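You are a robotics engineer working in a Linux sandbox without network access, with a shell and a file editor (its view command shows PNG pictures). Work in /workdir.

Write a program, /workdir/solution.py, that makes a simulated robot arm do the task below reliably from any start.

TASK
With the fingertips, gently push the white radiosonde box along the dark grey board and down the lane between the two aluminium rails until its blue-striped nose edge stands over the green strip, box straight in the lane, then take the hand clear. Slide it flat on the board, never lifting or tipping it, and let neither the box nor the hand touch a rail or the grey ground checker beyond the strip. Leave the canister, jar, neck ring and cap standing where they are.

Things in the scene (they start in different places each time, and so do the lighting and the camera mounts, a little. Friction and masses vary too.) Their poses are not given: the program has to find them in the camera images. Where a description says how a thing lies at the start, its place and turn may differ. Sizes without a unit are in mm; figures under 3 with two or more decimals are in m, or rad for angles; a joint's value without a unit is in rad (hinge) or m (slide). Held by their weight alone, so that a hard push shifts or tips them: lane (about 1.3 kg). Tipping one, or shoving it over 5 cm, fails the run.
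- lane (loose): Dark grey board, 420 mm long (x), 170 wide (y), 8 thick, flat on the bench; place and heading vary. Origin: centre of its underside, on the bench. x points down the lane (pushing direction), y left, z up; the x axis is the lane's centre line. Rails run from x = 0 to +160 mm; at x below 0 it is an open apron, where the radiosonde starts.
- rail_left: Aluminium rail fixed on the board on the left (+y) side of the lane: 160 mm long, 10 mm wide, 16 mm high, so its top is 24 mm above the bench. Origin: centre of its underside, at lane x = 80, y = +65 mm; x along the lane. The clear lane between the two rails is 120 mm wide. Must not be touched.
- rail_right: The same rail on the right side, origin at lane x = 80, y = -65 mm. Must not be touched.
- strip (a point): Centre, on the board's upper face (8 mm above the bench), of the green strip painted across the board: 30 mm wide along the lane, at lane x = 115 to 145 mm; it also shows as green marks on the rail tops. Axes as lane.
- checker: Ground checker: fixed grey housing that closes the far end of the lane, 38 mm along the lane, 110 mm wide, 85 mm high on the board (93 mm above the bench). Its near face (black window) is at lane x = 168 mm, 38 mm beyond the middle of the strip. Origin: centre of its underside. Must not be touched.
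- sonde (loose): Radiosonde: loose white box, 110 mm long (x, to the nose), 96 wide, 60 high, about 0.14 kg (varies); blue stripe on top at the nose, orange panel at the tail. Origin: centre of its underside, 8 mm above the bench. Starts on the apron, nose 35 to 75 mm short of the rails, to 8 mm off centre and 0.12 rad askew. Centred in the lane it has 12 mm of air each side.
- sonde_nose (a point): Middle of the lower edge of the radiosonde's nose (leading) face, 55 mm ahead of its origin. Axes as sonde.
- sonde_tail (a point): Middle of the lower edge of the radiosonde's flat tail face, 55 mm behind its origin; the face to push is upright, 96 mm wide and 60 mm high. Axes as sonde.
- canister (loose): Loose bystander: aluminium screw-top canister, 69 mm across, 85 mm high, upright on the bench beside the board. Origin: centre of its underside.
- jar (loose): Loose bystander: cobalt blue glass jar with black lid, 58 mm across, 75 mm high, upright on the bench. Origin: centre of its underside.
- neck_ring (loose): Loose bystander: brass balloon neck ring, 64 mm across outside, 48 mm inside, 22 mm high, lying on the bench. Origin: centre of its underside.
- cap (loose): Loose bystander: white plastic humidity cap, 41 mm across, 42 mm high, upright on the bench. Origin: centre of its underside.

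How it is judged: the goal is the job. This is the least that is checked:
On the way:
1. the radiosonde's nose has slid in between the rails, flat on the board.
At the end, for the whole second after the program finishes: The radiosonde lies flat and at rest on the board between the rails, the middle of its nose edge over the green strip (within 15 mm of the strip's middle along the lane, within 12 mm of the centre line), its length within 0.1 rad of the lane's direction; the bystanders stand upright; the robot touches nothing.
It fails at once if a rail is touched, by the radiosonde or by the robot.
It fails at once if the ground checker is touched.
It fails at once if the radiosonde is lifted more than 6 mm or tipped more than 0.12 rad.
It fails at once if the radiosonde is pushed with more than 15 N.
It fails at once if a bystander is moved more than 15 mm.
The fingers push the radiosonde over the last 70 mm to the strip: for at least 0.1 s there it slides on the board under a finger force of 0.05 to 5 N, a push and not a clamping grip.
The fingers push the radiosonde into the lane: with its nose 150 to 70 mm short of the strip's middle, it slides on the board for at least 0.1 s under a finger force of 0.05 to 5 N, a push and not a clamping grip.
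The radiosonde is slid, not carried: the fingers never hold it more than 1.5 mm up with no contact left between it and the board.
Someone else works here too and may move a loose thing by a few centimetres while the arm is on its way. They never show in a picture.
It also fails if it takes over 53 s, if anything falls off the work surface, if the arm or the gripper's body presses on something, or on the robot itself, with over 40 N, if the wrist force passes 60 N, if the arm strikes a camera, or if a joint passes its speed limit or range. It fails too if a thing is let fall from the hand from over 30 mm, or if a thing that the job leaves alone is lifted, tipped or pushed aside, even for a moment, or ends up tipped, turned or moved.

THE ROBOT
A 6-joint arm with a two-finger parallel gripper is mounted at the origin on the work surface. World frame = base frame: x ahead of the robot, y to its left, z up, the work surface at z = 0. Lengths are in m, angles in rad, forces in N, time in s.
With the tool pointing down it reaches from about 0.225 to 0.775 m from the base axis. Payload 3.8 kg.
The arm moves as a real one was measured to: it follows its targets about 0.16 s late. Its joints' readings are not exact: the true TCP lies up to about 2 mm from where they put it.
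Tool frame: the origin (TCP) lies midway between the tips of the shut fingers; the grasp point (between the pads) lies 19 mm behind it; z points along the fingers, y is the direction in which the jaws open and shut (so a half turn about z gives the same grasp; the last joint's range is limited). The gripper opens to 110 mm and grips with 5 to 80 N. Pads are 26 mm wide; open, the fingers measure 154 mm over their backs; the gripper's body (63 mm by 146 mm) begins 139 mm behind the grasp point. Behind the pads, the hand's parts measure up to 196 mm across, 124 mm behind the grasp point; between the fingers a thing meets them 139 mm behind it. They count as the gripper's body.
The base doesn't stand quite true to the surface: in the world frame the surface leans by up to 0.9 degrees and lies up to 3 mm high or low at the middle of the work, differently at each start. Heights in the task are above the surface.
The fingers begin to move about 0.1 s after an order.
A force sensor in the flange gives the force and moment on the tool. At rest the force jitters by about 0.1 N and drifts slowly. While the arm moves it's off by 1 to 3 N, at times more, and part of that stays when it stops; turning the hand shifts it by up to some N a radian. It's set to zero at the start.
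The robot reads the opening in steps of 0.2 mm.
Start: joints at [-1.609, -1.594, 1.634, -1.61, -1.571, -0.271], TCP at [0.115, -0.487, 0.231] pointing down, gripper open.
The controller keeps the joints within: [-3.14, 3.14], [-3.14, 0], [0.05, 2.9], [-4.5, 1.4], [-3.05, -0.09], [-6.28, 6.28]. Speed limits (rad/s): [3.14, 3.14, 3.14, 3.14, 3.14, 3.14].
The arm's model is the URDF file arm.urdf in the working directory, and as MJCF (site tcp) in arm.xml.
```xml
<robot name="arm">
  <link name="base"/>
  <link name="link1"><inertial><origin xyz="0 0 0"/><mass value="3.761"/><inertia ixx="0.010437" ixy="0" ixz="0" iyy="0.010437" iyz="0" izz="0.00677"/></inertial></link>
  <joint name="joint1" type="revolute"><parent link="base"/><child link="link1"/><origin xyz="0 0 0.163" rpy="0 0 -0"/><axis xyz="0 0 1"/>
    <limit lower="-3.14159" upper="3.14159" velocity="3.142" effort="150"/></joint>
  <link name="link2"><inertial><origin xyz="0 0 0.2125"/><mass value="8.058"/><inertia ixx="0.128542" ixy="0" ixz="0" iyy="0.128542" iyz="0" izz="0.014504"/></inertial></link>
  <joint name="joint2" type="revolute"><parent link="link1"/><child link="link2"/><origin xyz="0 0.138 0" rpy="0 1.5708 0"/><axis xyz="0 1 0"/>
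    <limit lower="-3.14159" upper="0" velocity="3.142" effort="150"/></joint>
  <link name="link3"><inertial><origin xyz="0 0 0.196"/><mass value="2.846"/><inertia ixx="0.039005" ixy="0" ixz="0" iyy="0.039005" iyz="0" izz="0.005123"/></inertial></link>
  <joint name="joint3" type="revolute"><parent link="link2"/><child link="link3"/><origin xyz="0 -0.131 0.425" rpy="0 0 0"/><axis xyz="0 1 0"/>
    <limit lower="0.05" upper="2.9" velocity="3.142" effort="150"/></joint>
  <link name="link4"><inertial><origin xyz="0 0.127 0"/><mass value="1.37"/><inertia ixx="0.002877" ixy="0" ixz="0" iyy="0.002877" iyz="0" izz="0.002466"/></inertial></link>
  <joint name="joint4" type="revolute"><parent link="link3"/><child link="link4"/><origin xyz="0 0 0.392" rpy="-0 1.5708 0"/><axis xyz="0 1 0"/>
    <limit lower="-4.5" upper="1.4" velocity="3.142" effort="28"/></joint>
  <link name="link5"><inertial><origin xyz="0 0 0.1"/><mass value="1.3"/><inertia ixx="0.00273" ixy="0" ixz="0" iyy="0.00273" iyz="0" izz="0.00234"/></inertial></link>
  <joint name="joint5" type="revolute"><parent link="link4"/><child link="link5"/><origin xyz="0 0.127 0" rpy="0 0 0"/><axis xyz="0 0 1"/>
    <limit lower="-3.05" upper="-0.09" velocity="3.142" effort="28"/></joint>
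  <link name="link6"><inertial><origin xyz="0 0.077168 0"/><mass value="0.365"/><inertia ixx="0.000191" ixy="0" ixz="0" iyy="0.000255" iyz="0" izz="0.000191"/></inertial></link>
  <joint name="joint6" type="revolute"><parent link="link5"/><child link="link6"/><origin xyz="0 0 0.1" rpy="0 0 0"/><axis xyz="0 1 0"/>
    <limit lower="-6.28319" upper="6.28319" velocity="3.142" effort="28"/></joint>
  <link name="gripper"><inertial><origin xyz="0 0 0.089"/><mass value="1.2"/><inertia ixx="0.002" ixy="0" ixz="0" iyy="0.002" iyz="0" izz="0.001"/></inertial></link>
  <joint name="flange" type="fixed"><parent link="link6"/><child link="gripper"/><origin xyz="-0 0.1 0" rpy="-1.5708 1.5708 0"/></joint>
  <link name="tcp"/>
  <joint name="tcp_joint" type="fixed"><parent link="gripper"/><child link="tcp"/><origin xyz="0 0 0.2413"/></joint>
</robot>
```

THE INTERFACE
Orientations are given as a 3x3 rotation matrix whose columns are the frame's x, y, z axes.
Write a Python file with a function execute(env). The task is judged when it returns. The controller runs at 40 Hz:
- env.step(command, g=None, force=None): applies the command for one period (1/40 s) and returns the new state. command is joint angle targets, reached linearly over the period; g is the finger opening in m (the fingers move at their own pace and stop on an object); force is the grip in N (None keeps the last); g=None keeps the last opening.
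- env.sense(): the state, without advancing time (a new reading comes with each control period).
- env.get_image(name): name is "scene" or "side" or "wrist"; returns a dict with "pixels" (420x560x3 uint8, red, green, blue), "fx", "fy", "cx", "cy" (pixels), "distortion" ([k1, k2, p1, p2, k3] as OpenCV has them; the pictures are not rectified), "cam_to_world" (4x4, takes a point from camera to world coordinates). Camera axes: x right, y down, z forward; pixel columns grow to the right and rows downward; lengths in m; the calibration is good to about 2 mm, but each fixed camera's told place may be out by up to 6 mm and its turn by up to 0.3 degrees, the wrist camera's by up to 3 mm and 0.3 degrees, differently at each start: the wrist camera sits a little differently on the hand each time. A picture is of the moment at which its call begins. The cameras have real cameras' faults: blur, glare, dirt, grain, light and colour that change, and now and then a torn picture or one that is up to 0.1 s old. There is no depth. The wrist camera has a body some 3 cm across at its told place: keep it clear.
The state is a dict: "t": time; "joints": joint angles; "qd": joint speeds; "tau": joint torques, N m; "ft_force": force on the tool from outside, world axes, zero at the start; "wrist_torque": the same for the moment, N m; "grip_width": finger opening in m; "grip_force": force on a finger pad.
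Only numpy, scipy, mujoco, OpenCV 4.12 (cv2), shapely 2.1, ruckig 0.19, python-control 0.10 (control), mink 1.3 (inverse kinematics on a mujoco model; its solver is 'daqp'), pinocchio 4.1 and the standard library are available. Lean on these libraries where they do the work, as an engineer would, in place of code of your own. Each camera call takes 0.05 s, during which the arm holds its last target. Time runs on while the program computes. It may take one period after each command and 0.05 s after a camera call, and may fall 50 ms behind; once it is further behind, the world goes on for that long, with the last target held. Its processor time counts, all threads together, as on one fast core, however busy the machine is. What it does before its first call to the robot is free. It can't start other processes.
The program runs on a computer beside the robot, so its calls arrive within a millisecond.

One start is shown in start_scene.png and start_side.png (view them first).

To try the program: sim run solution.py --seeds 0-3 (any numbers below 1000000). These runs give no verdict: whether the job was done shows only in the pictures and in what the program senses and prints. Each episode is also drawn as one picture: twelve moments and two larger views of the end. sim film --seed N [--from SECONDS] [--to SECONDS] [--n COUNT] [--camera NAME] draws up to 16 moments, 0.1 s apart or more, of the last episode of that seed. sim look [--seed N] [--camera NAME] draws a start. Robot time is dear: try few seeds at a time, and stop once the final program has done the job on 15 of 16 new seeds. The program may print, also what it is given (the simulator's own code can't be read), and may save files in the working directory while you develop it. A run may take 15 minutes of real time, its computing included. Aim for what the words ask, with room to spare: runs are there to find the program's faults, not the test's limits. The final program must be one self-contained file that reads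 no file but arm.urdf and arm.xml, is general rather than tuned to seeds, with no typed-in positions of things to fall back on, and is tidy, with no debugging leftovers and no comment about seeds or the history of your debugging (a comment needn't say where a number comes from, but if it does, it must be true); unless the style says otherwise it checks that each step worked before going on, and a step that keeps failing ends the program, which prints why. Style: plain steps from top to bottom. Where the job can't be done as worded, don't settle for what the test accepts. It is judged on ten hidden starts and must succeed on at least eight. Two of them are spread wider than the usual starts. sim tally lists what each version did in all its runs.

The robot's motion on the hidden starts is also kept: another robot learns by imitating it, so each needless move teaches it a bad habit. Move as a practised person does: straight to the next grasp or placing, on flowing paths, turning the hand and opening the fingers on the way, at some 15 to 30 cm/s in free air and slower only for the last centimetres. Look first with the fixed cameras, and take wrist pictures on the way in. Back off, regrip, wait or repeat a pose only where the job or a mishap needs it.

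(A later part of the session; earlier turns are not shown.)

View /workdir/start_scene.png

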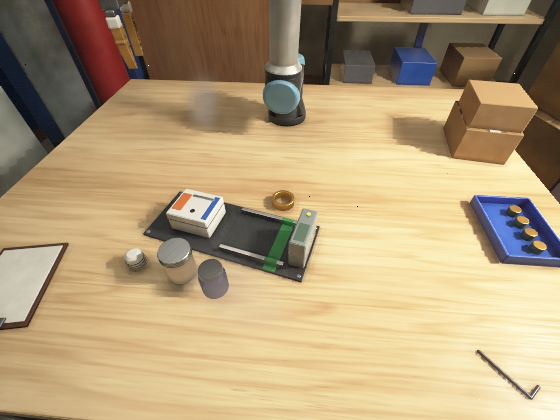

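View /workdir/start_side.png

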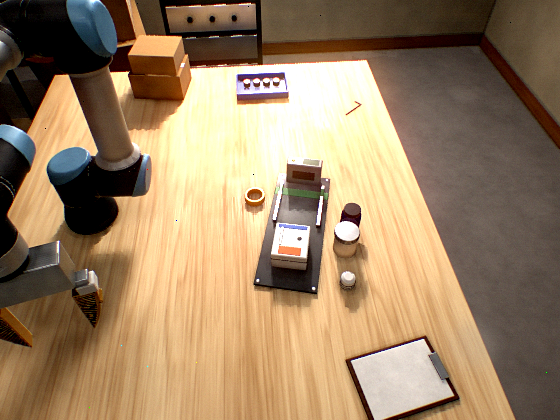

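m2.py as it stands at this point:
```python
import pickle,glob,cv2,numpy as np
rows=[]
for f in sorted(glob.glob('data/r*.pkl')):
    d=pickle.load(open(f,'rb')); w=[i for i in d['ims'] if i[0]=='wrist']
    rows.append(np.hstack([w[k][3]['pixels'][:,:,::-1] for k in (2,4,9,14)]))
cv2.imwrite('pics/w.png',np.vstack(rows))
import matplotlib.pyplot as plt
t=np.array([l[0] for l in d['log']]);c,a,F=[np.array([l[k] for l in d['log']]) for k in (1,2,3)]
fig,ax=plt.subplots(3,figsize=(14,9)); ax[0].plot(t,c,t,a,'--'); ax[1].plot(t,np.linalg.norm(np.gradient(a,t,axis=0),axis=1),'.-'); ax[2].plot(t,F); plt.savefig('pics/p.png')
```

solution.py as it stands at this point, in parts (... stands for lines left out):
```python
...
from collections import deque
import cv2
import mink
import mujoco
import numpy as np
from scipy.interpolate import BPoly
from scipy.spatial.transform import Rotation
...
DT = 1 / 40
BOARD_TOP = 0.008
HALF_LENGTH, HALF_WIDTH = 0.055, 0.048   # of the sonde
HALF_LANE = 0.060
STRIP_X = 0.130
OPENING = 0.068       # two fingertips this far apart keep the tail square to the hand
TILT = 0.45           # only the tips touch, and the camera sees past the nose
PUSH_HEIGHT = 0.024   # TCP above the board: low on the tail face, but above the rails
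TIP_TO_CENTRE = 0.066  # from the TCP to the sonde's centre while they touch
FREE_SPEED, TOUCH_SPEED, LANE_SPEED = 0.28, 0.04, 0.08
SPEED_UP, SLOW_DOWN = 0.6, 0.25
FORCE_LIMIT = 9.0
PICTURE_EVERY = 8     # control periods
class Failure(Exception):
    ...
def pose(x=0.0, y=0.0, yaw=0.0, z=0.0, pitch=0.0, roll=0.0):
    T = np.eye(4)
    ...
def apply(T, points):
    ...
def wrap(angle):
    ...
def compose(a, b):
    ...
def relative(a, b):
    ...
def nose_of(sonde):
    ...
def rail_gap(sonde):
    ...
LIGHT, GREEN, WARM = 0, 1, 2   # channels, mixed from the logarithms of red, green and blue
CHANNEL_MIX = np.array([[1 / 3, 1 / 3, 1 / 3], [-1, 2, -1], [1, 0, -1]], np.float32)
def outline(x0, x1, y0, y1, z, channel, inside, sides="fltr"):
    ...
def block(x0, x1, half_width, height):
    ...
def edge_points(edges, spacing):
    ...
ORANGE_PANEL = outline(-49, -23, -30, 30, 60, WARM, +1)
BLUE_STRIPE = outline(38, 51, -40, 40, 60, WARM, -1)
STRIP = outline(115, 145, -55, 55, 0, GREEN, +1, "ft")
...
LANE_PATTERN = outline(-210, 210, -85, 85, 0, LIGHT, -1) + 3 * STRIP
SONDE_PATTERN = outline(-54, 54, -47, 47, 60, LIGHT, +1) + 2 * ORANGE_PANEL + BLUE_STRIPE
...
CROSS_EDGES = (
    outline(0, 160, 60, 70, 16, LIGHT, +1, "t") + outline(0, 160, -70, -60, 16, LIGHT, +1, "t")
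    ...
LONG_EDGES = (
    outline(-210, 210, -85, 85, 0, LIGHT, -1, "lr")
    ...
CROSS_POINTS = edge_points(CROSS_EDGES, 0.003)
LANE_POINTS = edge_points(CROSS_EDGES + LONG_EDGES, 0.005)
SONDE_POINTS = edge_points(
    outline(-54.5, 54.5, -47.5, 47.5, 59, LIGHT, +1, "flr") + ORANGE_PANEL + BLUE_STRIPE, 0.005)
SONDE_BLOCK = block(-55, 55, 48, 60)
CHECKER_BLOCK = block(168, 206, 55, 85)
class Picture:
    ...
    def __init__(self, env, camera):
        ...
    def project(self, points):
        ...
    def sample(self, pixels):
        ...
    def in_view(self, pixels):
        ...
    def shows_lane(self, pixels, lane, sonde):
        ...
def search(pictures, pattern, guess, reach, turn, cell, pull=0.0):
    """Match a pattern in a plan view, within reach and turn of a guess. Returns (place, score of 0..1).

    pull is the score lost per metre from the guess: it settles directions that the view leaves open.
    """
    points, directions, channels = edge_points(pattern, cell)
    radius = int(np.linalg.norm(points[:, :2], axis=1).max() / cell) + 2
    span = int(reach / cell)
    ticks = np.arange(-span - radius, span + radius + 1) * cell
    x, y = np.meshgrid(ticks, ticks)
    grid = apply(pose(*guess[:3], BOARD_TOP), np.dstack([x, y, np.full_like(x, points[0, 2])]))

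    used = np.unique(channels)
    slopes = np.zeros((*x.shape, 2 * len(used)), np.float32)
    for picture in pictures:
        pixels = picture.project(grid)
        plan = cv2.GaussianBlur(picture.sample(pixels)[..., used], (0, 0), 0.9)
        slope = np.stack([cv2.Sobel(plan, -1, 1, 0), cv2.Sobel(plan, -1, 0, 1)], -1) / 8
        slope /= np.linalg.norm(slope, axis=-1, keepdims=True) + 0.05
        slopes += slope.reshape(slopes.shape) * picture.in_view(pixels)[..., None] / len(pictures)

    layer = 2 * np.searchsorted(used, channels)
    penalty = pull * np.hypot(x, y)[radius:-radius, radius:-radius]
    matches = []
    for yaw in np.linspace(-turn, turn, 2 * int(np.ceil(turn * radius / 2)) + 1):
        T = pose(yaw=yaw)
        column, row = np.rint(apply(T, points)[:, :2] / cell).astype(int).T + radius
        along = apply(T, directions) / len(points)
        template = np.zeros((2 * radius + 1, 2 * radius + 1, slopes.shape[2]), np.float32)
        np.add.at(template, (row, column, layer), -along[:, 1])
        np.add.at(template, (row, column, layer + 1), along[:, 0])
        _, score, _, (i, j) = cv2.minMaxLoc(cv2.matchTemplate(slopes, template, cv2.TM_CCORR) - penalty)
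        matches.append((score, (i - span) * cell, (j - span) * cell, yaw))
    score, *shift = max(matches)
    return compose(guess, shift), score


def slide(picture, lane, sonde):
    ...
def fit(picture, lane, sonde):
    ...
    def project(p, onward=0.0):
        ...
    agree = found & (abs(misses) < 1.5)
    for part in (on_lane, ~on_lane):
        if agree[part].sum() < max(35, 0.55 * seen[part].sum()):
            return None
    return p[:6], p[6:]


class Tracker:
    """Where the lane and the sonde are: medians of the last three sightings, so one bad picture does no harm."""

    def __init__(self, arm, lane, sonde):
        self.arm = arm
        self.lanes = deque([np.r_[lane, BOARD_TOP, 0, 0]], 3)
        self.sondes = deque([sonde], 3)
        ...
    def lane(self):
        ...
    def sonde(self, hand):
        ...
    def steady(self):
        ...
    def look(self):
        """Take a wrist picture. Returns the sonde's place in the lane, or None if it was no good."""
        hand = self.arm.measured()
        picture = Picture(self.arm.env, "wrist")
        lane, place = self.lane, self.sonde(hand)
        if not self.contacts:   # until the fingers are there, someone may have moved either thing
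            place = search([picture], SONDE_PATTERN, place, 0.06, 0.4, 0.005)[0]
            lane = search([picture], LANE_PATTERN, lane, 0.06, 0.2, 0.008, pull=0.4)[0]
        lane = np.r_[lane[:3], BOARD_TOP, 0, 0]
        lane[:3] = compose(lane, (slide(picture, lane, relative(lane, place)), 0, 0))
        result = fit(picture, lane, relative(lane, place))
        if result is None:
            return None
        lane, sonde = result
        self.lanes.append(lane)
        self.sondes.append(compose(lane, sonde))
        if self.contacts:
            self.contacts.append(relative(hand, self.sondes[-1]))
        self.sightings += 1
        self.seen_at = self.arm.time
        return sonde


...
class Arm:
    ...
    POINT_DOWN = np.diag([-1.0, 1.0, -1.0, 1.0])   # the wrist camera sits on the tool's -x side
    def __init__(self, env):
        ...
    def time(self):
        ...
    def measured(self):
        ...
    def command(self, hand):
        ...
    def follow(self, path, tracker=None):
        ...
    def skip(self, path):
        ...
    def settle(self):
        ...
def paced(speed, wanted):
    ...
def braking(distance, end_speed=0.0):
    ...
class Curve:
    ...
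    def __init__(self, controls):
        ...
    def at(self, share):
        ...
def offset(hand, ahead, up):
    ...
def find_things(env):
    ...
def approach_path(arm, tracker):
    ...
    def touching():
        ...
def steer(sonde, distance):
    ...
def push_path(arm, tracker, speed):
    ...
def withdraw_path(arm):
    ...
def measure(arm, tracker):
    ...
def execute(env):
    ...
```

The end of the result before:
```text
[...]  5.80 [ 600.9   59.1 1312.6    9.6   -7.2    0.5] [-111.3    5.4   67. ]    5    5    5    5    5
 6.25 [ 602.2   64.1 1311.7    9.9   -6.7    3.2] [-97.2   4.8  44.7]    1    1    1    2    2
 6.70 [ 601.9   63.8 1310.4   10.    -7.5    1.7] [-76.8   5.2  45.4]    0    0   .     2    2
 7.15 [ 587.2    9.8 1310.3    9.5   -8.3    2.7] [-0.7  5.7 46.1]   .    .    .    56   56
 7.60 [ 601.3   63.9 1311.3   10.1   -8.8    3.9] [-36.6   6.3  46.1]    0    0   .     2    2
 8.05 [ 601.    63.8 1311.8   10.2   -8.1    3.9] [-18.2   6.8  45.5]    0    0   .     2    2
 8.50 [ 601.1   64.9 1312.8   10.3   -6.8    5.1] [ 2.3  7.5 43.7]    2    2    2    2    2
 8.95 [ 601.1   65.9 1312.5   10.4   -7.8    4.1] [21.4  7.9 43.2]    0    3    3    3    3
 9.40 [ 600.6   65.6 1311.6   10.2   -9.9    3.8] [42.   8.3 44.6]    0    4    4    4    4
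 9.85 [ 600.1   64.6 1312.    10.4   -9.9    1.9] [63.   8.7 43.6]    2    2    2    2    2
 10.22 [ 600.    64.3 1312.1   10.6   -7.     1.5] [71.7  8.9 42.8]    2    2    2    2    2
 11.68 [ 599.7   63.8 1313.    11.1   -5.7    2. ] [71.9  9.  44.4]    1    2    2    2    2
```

```bash
cd /workdir; python - <<'E'
s=open('solution.py').read()
a=s.index("        if not self.contacts:   # until"); b=s.index("        if result is None:\n            return None\n        lane, sonde")
s=s[:a]+'''        if not self.contacts:   # until the fingers are there, someone may have moved either thing
            place = search([picture], SONDE_PATTERN, place, 0.06, 0.4, 0.005)[0]
        result = locate(picture, lane, place)
        if result is None and not self.contacts:
            lane = search([picture], LANE_PATTERN, lane, 0.05, 0.2, 0.008, pull=0.6)[0]
            result = locate(picture, lane, place)
'''+s[b:]
s=s.replace('''class Tracker:''','''def locate(picture, lane, place):
    """Fit a wrist picture, given rough places of the lane and the sonde in the world."""
    lane = np.r_[lane[:3], BOARD_TOP, 0, 0]
    sonde = relative(lane, place)
    if sonde[0] < 0:   # farther in, the sonde hides the strip and the rail ends pass out of view
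        lane[:3] = compose(lane, (slide(picture, lane, sonde), 0, 0))
    return fit(picture, lane, relative(lane, place))


class Tracker:''')
open('solution.py','w').write(s)
E
cat > dev.py <<'E'
import pickle
exec(open('solution.py').read())
_ex=execute; _look=Tracker.look; _cmd=Arm.command; _ft=find_things; R=dict(looks=[],steps=[],shots=[])
def look(s):
    h=s.arm.measured(); t=s.arm.time; c=bool(s.contacts); g=(s.lane,s.sonde(h)); r=_look(s)
    R['looks'].append(dict(t=t,hand=h,push=c,guess=g,r=r,lane=s.lanes[-1],shot=R['shots'][-1])); return r
def cmd(s,h):
    _cmd(s,h); R['steps'].append((s.time,np.array(h),s.state['joints'],s.state['ft_force']))
def find_things(env):
    R['first']=_ft(env); return R['first']
Tracker.look=look; Arm.command=cmd
class W:
    def __init__(s,e): s.e=e; s.step=e.step; s.sense=e.sense
    def get_image(s,n):
        i=s.e.get_image(n); R['shots'].append(i); return i
def execute(env):
    try: _ex(W(env))
    finally:
        w=W(env); R['end']=[w.get_image('scene'),w.get_image('side')]
        key='%05d'%(abs(R['shots'][0]['cam_to_world'][0,3])*1e7%1e5); pickle.dump(R,open(f'data/d{key}.pkl','wb'))
        L=R['looks']; ok=[l for l in L if l['r'] is not None]; pre=[l for l in ok if not l['push'] and l['r'][0]<0]
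        f=lambda v:np.round(np.array(v)*1e3).astype(int)
        if pre: print(key,'first',f(relative(*R['first'])),'wrist',f(pre[-1]['r']),'lane moved',f(relative(R['first'][0],ok[-1]['lane'])),'mingap %.1f'%(1e3*min(rail_gap(l['r']) for l in ok)),''.join('x' if l['r'] is None else 'p' if l['push'] else 'a' for l in L))
E
sim run dev.py --seeds 5-8
```

```text
seed 5: ran (10.15 s, 0.2 s of it while the program computed)
  peaks (forces smoothed over 0.04 s; joint_speed as a share of its limit): {'wrist_N': 2.06, 'joint_speed': 0.61}
  printed:
    Done: nose +2.6 mm along, -1.6 mm across, -0.003 rad askew.
    18181 first [-129    3 -150] wrist [-127   -3 -109] lane moved [  4   3 -51] mingap 10.4 aaaaaaaaapppppppppppppppppppa
seed 6: ran (9.24 s, 0.19 s of it while the program computed)
  peaks (forces smoothed over 0.04 s; joint_speed as a share of its limit): {'wrist_N': 2.09, 'joint_speed': 0.64}
  printed:
    Done: nose -0.1 mm along, -0.9 mm across, +0.005 rad askew.
    33845 first [-87   3   0] wrist [-91   1 -39] lane moved [0 4 3] mingap 10.6 xaaaaaaaappppppppppppppa
seed 7: ran (10.13 s, 0.21 s of it while the program computed)
  peaks (forces smoothed over 0.04 s; joint_speed as a share of its limit): {'wrist_N': 2.03, 'joint_speed': 0.6}
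  printed:
    Done: nose +0.1 mm along, -0.8 mm across, +0.005 rad askew.
    55541 first [-120   15   75] wrist [-117    6   75] lane moved [ -3   2 -31] mingap 10.7 xaaaaaaaappppppppppppppppppa
seed 8: ran (9.67 s, 0.19 s of it while the program computed)
  peaks (forces smoothed over 0.04 s; joint_speed as a share of its limit): {'wrist_N': 2.1, 'joint_speed': 0.63}
  printed:
    Done: nose +0.2 mm along, -1.8 mm across, -0.003 rad askew.
    15737 first [-90 -12   0] wrist [-95  -2 -31] lane moved [10 -3 11] mingap 10.2 xaaaaaaaapppppppppppppppa
seed 5 drawn, picture: /workdir/pics/film_32_5.png
seed 6 drawn, picture: /workdir/pics/film_32_6.png
seed 7 drawn, picture: /workdir/pics/film_32_7.png
seed 8 drawn, picture: /workdir/pics/film_32_8.png
4 run
```

```bash
cd /workdir; cat > plot.py <<'E'
import pickle,glob,sys,numpy as np,solution as S,matplotlib.pyplot as plt
fs=[f'data/d{k}.pkl' for k in sys.argv[1:]]
class E:
    def sense(s): return dict(joints=s.q,t=0)
e=E(); e.q=np.array([-1.6,-1.6,1.6,-1.6,-1.57,0]); arm=S.Arm(e)
fig,ax=plt.subplots(len(fs),4,figsize=(22,4*len(fs)),squeeze=False)
for a,f in zip(ax,fs):
    R=pickle.load(open(f,'rb')); t=np.array([s[0] for s in R['steps']]); H=[]
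    for s in R['steps']: e.q=s[2]; H.append(arm.measured())
    H=np.array(H); lane=R['looks'][-1]['lane']; rel=np.array([S.relative(lane,h) for h in H])
    a[0].plot(t,np.linalg.norm(np.gradient(H[:,[0,1,3]],t,axis=0),axis=1)); a[0].grid()
    a[1].plot(rel[:,0],H[:,3],rel[:,0],rel[:,1]); a[1].set_xlim(-.45,.05); a[1].set_ylim(-.05,.25); a[1].grid()
    ok=[l for l in R['looks'] if l['r'] is not None]; r=np.array([l['r'] for l in ok]); tt=[l['t'] for l in ok]
    a[2].plot(tt,r[:,1]*1e3,'.-',tt,r[:,2]*100,'.-',t,rel[:,2]*100,t,rel[:,1]*1e3); a[2].set_ylim(-30,30); a[2].grid(); a[2].legend(['y mm','yaw crad','hand yaw','hand y'])
    a[3].plot(t,[s[3] for s in R['steps']])
plt.tight_layout(); plt.savefig('pics/p.png',dpi=80)
E
python plot.py 18181 33845 55541 15737
```

View /workdir/pics/p.png

View /workdir/pics/film_32_8.png

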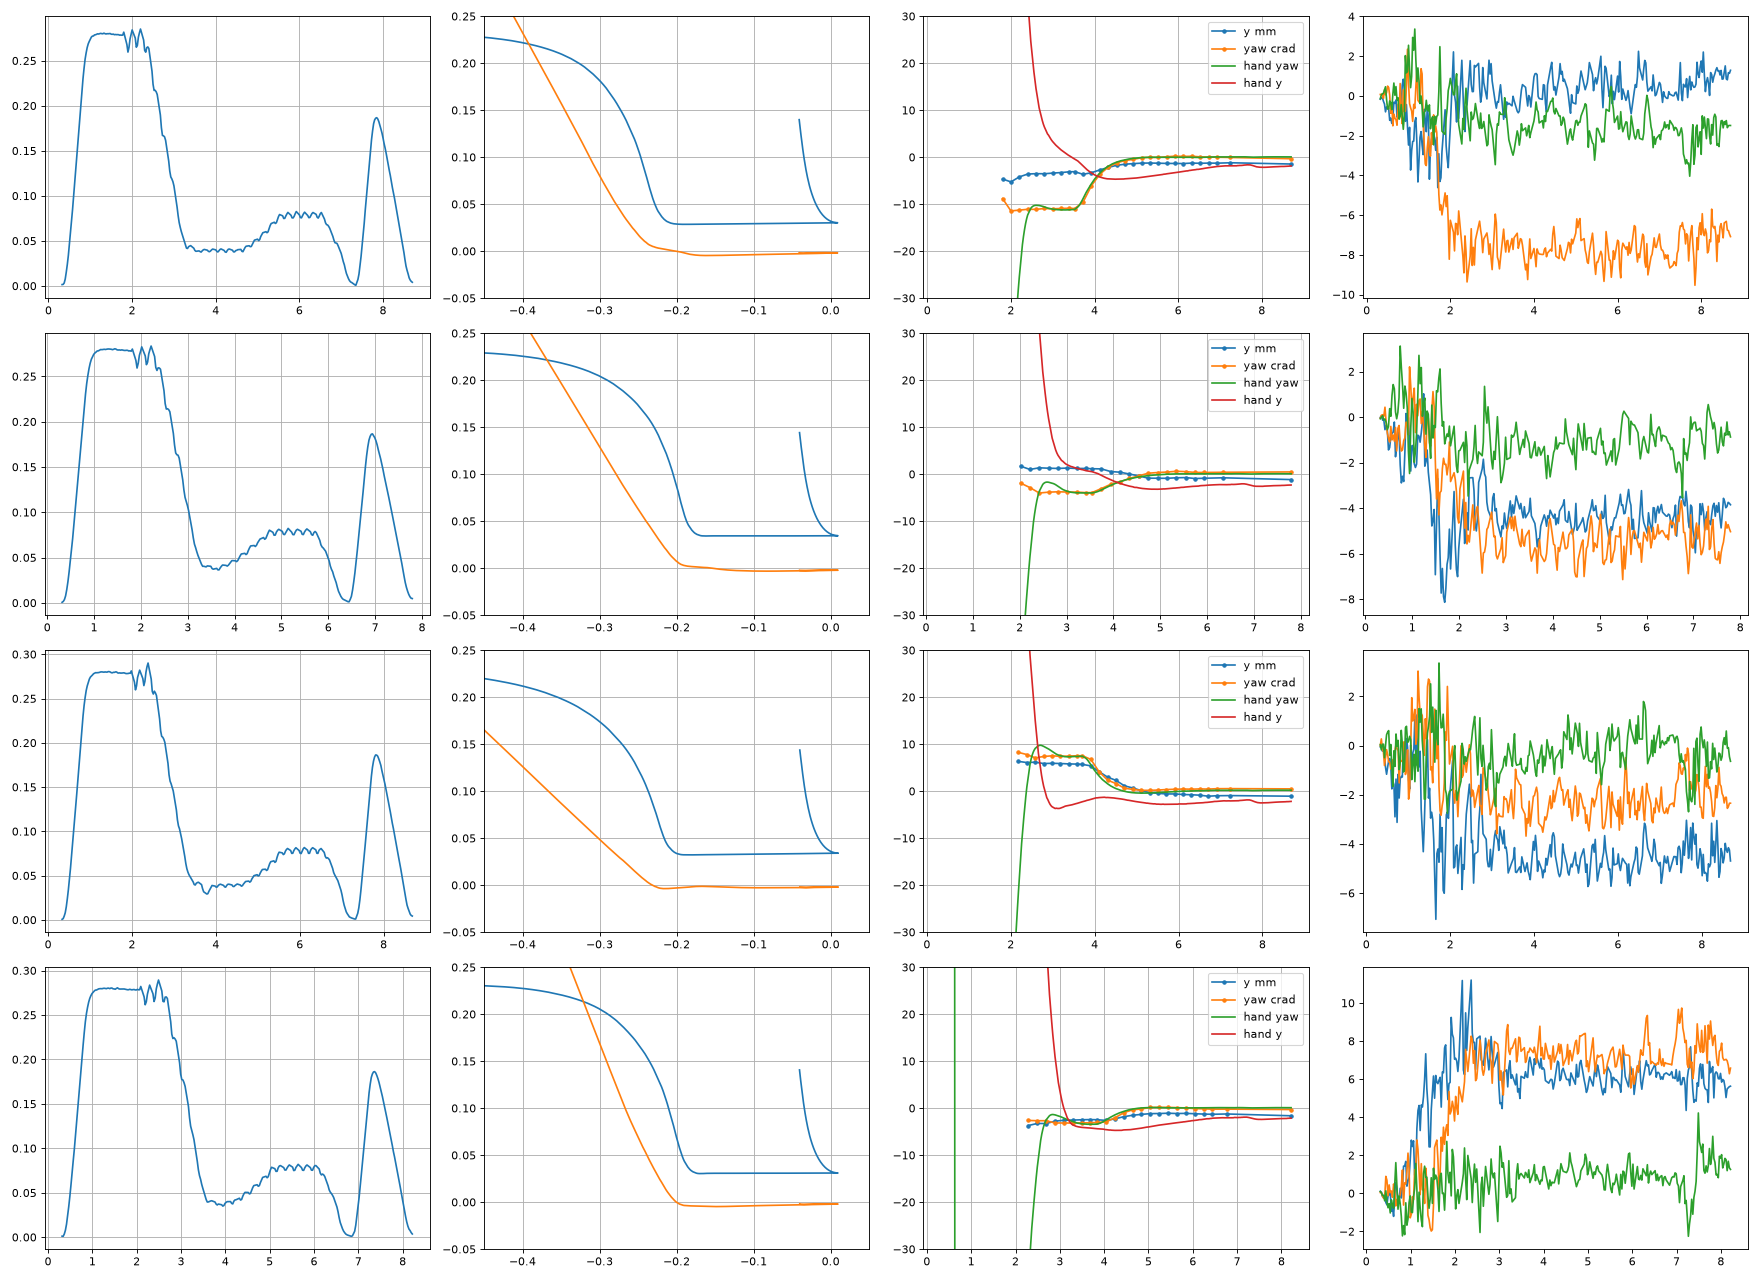

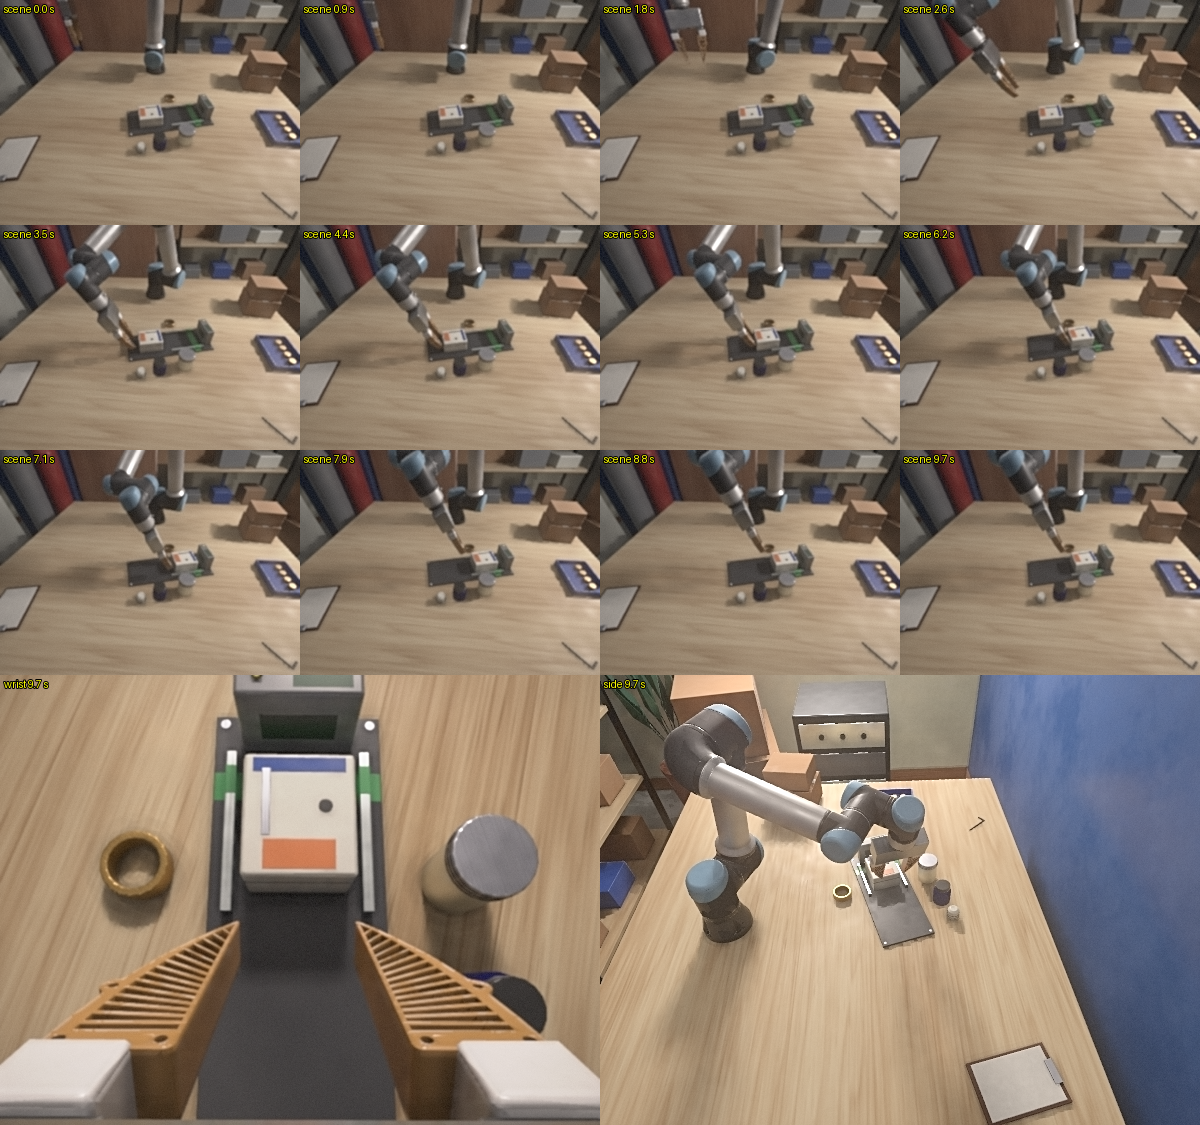

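```bash
cd /workdir; sim run dev.py --seeds 10-21 | grep -v -e drawn -e printed | sed 's/(forces.*limit)//'
```

```text
seed 10: ran (9.75 s, 0.17 s of it while the program computed)
  peaks : {'wrist_N': 2.13, 'joint_speed': 0.62}
    Done: nose -0.4 mm along, -1.2 mm across, +0.001 rad askew.
    44890 first [-111    0    0] wrist [-108   -7   79] lane moved [ -7   1 -66] mingap 10.6 aaaaaaaaapppppppppppppppppa
seed 11: ran (9.97 s, 0.15 s of it while the program computed)
  peaks : {'wrist_N': 1.99, 'joint_speed': 0.62}
    Done: nose +0.0 mm along, -1.3 mm across, +0.001 rad askew.
    66111 first [-120    9  -75] wrist [-124    7  -90] lane moved [  2   2 -17] mingap 10.6 aaaaaaaaapppppppppppppppppppa
seed 12: ran (9.75 s, 0.2 s of it while the program computed)
  peaks : {'wrist_N': 1.92, 'joint_speed': 0.7}
    Done: nose +0.6 mm along, -1.2 mm across, -0.000 rad askew.
    58601 first [-114    0  -75] wrist [-115   -5  -92] lane moved [  1  -1 -44] mingap 10.7 aaaaaaaaappppppppppppppppppa
seed 13: ran (10.06 s, 0.16 s of it while the program computed)
  peaks : {'wrist_N': 1.9, 'joint_speed': 0.66}
    Done: nose +0.1 mm along, -1.7 mm across, -0.003 rad askew.
    46672 first [-126    6  -75] wrist [-128    6 -118] lane moved [ 0 -4 -7] mingap 10.3 xaaaaaaaapppppppppppppppppppa
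seed 14: ran (10.31 s, 0.18 s of it while the program computed)
  peaks : {'wrist_N': 2.12, 'joint_speed': 0.55}
    Done: nose +0.0 mm along, -1.2 mm across, +0.001 rad askew.
    00254 first [-102    9    0] wrist [-104    0   48] lane moved [  0   0 -84] mingap 10.7 aaxaaaaaappppppppppppppppa
seed 15: ran (9.74 s, 0.19 s of it while the program computed)
  peaks : {'wrist_N': 1.87, 'joint_speed': 0.59}
    Done: nose -0.4 mm along, -1.6 mm across, -0.001 rad askew.
    57273 first [-108   -3  -75] wrist [-107   -6  -35] lane moved [  0   6 -68] mingap 10.4 aaaaaaaaapppppppppppppppppa
seed 16: ran (9.87 s, 0.17 s of it while the program computed)
  peaks : {'wrist_N': 2.02, 'joint_speed': 0.63}
    Done: nose -0.1 mm along, -1.6 mm across, -0.003 rad askew.
    09537 first [-102   -9   75] wrist [-105   -9   87] lane moved [  0   5 -22] mingap 10.4 aaaaaaxaapppppppppppppppppa
seed 17: ran (9.71 s, 0.18 s of it while the program computed)
  peaks : {'wrist_N': 2.31, 'joint_speed': 0.79}
    Done: nose +0.2 mm along, -1.5 mm across, -0.001 rad askew.
    62812 first [-120   -9    0] wrist [-121   -2   24] lane moved [ 4 -3 -7] mingap 10.5 aaaaaaaaappppppppppppppppppa
seed 18: ran (9.48 s, 0.16 s of it while the program computed)
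  peaks : {'wrist_N': 1.83, 'joint_speed': 0.57}
    Done: nose +0.6 mm along, -1.1 mm across, +0.002 rad askew.
    05163 first [-90   3   0] wrist [-92   1  19] lane moved [ -7   0 -36] mingap 10.6 aaaaaaaaapppppppppppppppa
seed 19: ran (9.99 s, 0.17 s of it while the program computed)
  peaks : {'wrist_N': 1.86, 'joint_speed': 0.63}
    Done: nose -0.3 mm along, -1.5 mm across, -0.000 rad askew.
    90908 first [-117   12    0] wrist [-118    3    8] lane moved [  2   6 -56] mingap 10.5 axaaaaaaappppppppppppppppppa
seed 20: ran (9.92 s, 0.15 s of it while the program computed)
  peaks : {'wrist_N': 2.14, 'joint_speed': 0.66}
    Done: nose +0.2 mm along, -0.9 mm across, +0.004 rad askew.
    20422 first [-108   -3   75] wrist [-113   -7  119] lane moved [ 10   4 -29] mingap 10.6 aaaaaaaaapppppppppppppppppa
seed 21: ran (9.64 s, 0.19 s of it while the program computed)
  peaks : {'wrist_N': 1.89, 'joint_speed': 0.57}
    Done: nose -0.4 mm along, -1.5 mm across, -0.001 rad askew.
    45255 first [-99  12 -75] wrist [-105    7  -97] lane moved [  8   1 -24] mingap 10.5 xxaaaaaaappppppppppppppppa
12 run
```

```bash
cd /workdir; cat > t3.py <<'E'
import solution as S, numpy as np, pickle, glob, cv2
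np.set_printoptions(suppress=True,linewidth=200,precision=2)
class Env:
    def __init__(s,d): s.d=d
    def get_image(s,n): return s.d
ims=[]
for f in sorted(glob.glob('data/d*.pkl')):
    R=pickle.load(open(f,'rb')); P=[S.Picture(Env(R['shots'][i]),'scene') for i in (0,1)]; L=R['looks'][-1]['lane']
    print(f,S.relative(L,R['first'][0])*1e3,np.array([S.search(P,S.LANE_PATTERN,L[:3]+[0,0,a],.025,0,.004)[1] for a in np.arange(-.09,.1,.03)]), S.relative(L,S.search(P,S.LANE_PATTERN,(.5,0,0),.4,np.pi,.012)[0])*1e3)
    a,b=R['shots'][0]['pixels'],R['end'][0]['pixels']; ims.append(np.hstack([a[140:330,110:420,::-1],b[140:330,110:420,::-1]]))
while len(ims)%3: ims.append(ims[0]*0)
cv2.imwrite('pics/e.png',np.vstack([np.hstack(ims[i:i+3]) for i in range(0,len(ims),3)]))
E
python t3.py
```

View /workdir/pics/e.png

```text
data/d00254.pkl [ 0.41 -0.3  84.28] [0.41 0.43 0.44 0.45 0.45 0.45 0.45] [  0.47   3.7  -15.72]
data/d05163.pkl [ 7.29  0.2  36.4 ] [0.46 0.49 0.51 0.52 0.53 0.54 0.51] [3.28 4.19 3.07]
data/d09537.pkl [ 0.56 -4.59 22.17] [0.46 0.5  0.54 0.56 0.56 0.55 0.53] [ 4.55 -4.37 55.51]
data/d15737.pkl [-10.06   3.45 -10.63] [0.45 0.47 0.47 0.48 0.45 0.4  0.41] [ -2.42  -4.89 -43.96]
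data/d18181.pkl [-3.75 -3.32 50.52] [0.41 0.45 0.47 0.49 0.56 0.55 0.53] [-7.81  0.61 17.19]
data/d20422.pkl [-9.48 -3.99 29.05] [0.4  0.43 0.43 0.46 0.44 0.43 0.38] [-9.5  -7.99 -4.29]
data/d33845.pkl [-0.42 -4.4  -2.85] [0.53 0.59 0.63 0.66 0.69 0.65 0.58] [  3.82 -12.27  30.48]
data/d44890.pkl [ 7.4  -0.63 66.15] [0.48 0.51 0.55 0.55 0.54 0.54 0.51] [  3.79 -12.75  32.81]
data/d45255.pkl [-7.73 -1.07 24.  ] [0.46 0.51 0.52 0.53 0.53 0.52 0.48] [-3.73 -1.11 -9.33]
data/d46672.pkl [-0.15  3.98  6.73] [0.56 0.58 0.57 0.57 0.58 0.57 0.51] [  0.33  11.96 -59.93]
data/d55541.pkl [ 2.63 -2.41 31.47] [0.45 0.47 0.5  0.52 0.54 0.5  0.46] [  6.91   5.45 -35.19]
data/d57273.pkl [ 0.26 -5.54 68.45] [0.51 0.54 0.56 0.6  0.62 0.61 0.58] [-3.74 -5.68 35.12]
data/d58601.pkl [-1.23  0.65 43.79] [0.51 0.54 0.53 0.54 0.57 0.56 0.51] [ 2.85 -7.3  10.45]
data/d62812.pkl [-4.17  3.45  6.89] [0.51 0.53 0.56 0.57 0.55 0.53 0.53] [ -0.89  -8.77 -59.78]
data/d66111.pkl [-1.98 -2.07 17.46] [0.45 0.51 0.54 0.56 0.59 0.56 0.5 ] [ -1.98  -2.07 -49.21]
data/d90908.pkl [-2.12 -5.82 55.63] [0.4  0.42 0.41 0.44 0.44 0.43 0.4 ] [-2.12 -5.82 22.29]
```

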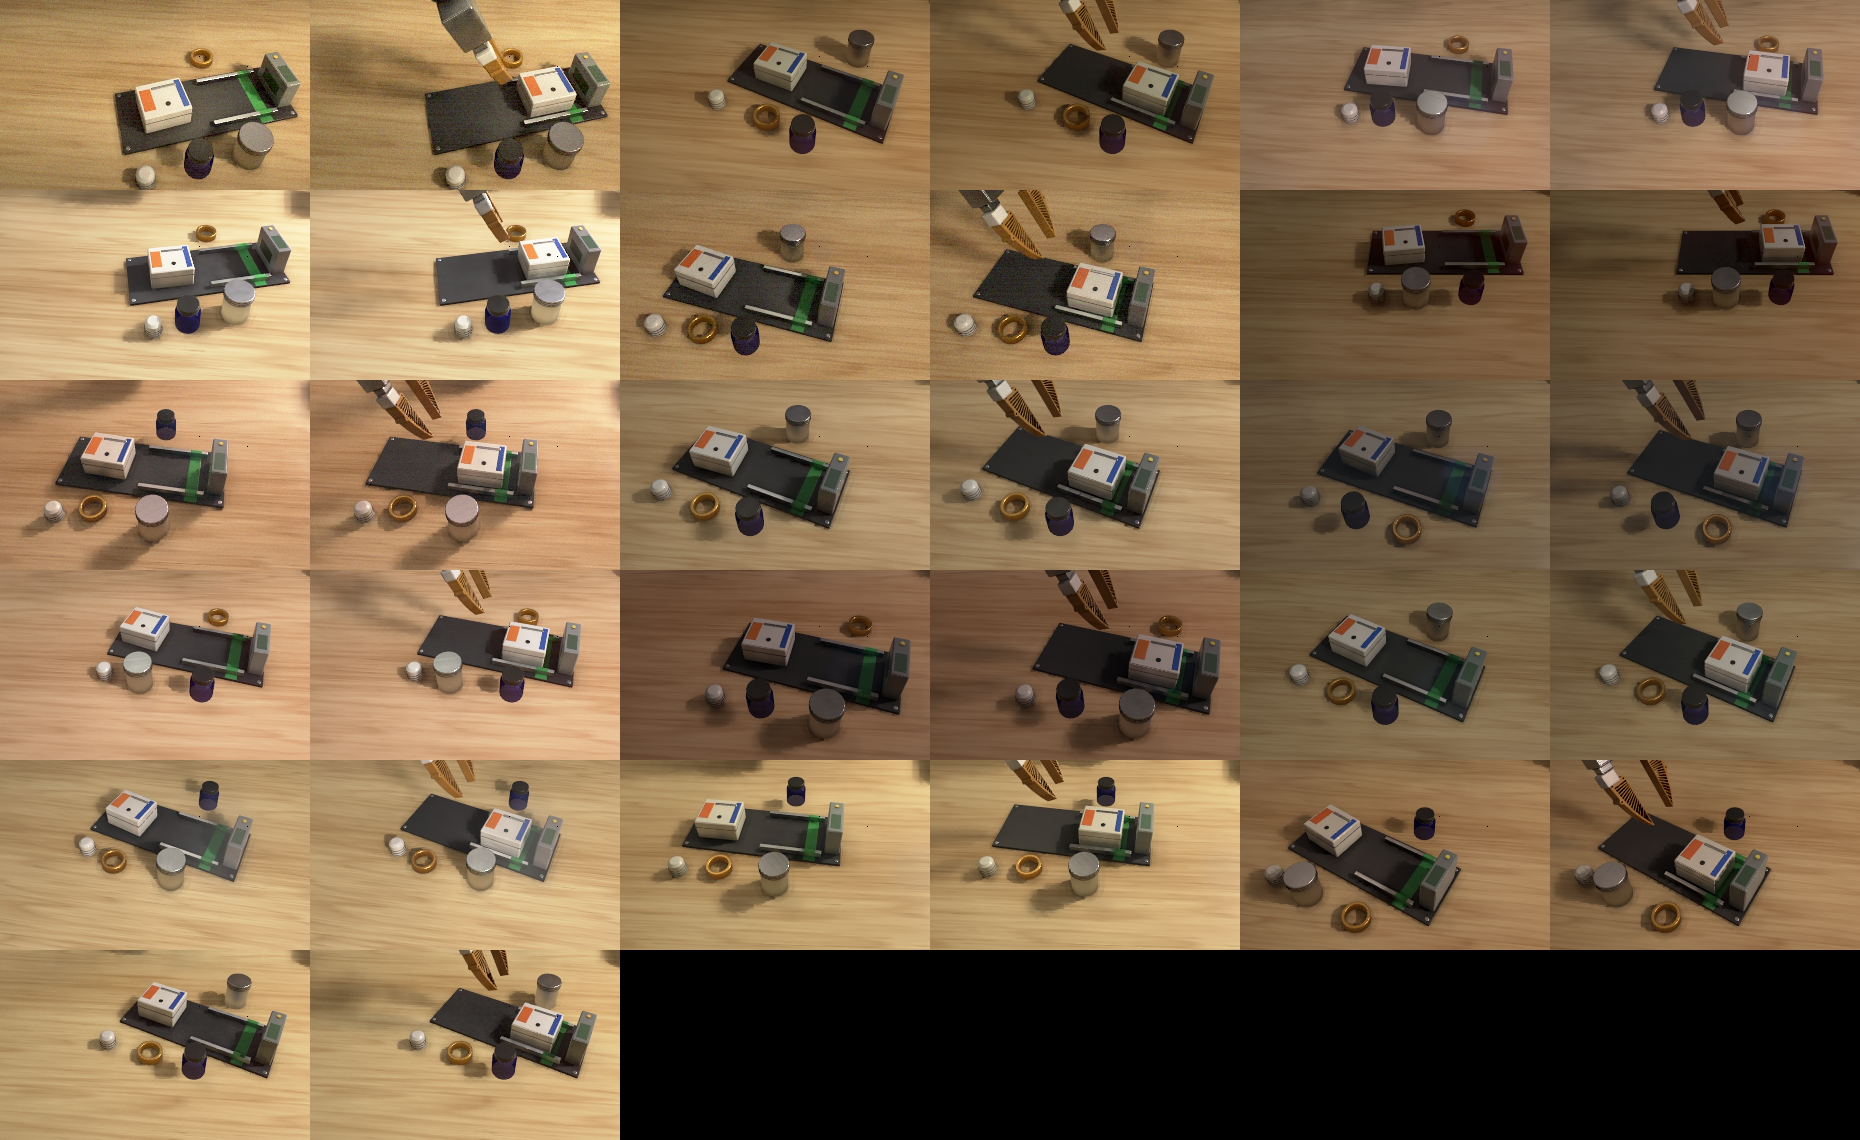

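```bash
cd /workdir; cat > t4.py <<'E'
import numpy as np, pickle, glob
np.set_printoptions(suppress=True,linewidth=200,precision=2)
class Env:
    def __init__(s,d): s.d=d
    def get_image(s,n): return s.d[n]
Rs=[pickle.load(open(f,'rb')) for f in sorted(glob.glob('data/d*.pkl'))]
for eps,bl in [(.05,.9),(.15,.9),(.15,.6),(.3,.6)]:
    S={}; exec(open('solution.py').read().replace('+ 0.05\n','+ %g\n'%eps).replace('(0, 0), 0.9','(0, 0), %g'%bl).replace('> 0.3:','> 0:'),S)
    o=S['search']; sc=[]
    def sr(*a,**k): r=o(*a,**k); sc.append(r[1]); return r
    S['search']=sr; E=[]
    for R in Rs:
        l,s=S['find_things'](Env(dict(scene=R['shots'][0],side=R['shots'][1]))); k=[x for x in R['looks'] if x['r'] is not None and not x['push']][-3]
        E.append(np.r_[S['relative'](R['looks'][-1]['lane'],l),S['relative'](S['compose'](k['lane'],k['r']),s)])
    print(eps,bl,'max',abs(np.array(E)).max(0)*1e3,'rms',np.sqrt((np.array(E)**2).mean(0))*1e3,'minscore',np.reshape(sc,(-1,3)).min(0))
E
python t4.py; cat > t5.py <<'E'
import numpy as np, itertools
rng=np.random.default_rng(0); N=1500
a=rng.uniform(0,6.28,N); d=rng.uniform(.015,.035,N)
X=rng.uniform(-.13,-.09,N)+d*np.cos(a);Y=rng.uniform(-.008,.008,N)+d*np.sin(a);T=rng.uniform(-.17,.17,N)
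al=np.linspace(-.055,.055,23)[:,None]
def run(ly,lt,ky,bmax,lev=.031,c=.06):
    x,y,t=X.copy(),Y.copy(),T.copy(); g=np.full(N,1.)
    for i in range(110):
        b=-y/ly-t; k=-t/lt-y*ky; s=1/np.maximum.reduce([np.ones(N),abs(.055*b+c*c*k)/lev,abs(b)/bmax,abs(k)/8]); b*=s;k*=s; ds=.002*(x<.075)
        x+=ds*(np.cos(t)-b*np.sin(t)); y+=ds*(np.sin(t)+b*np.cos(t)); t+=ds*k
        for sd in(-.048,.048):
            px=x+al*np.cos(t)-sd*np.sin(t);py=y+al*np.sin(t)+sd*np.cos(t); g=np.minimum(g,np.hypot(np.minimum(px,0),np.maximum(.06-abs(py),0)).min(0))
    return (g>.002).mean().round(3),(g>.005).mean().round(3)
print('now',run(.025,.02,250,.4))
r=sorted([(run(*p),p) for p in itertools.product((.015,.025,.04),(.01,.02),(250,600,1200,2000),(.4,.5))],reverse=True)
for x in r[:10]:print(x)
E
python t5.py
```

```text
0.05 0.9 max [10.06  5.82 84.28  8.    7.33 62.17] rms [ 5.05  3.39 42.19  3.76  3.59 33.68] minscore [0.53 0.46 0.44]
0.15 0.9 max [10.06  5.82 84.28  8.66  7.33 62.17] rms [ 4.72  3.66 34.82  4.29  3.36 34.17] minscore [0.38 0.31 0.29]
0.15 0.6 max [10.06  7.99 55.63  8.61  7.33 62.17] rms [ 4.72  4.45 29.88  4.27  3.39 35.86] minscore [0.41 0.31 0.31]
0.3 0.6 max [ 8.39  8.01 50.52  7.61  7.33 62.17] rms [ 3.7   4.38 27.02  4.18  3.41 34.03] minscore [0.31 0.22 0.21]
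now (np.float64(0.921), np.float64(0.87))
((np.float64(0.927), np.float64(0.888)), (0.015, 0.02, 250, 0.5))
((np.float64(0.927), np.float64(0.884)), (0.025, 0.02, 250, 0.5))
((np.float64(0.926), np.float64(0.887)), (0.015, 0.01, 600, 0.5))
((np.float64(0.926), np.float64(0.875)), (0.025, 0.01, 250, 0.5))
((np.float64(0.925), np.float64(0.886)), (0.025, 0.01, 600, 0.5))
((np.float64(0.925), np.float64(0.885)), (0.015, 0.02, 600, 0.5))
((np.float64(0.925), np.float64(0.884)), (0.015, 0.01, 250, 0.5))
((np.float64(0.924), np.float64(0.883)), (0.015, 0.02, 600, 0.4))
((np.float64(0.923), np.float64(0.882)), (0.025, 0.02, 600, 0.5))
((np.float64(0.923), np.float64(0.882)), (0.025, 0.02, 600, 0.4))
```

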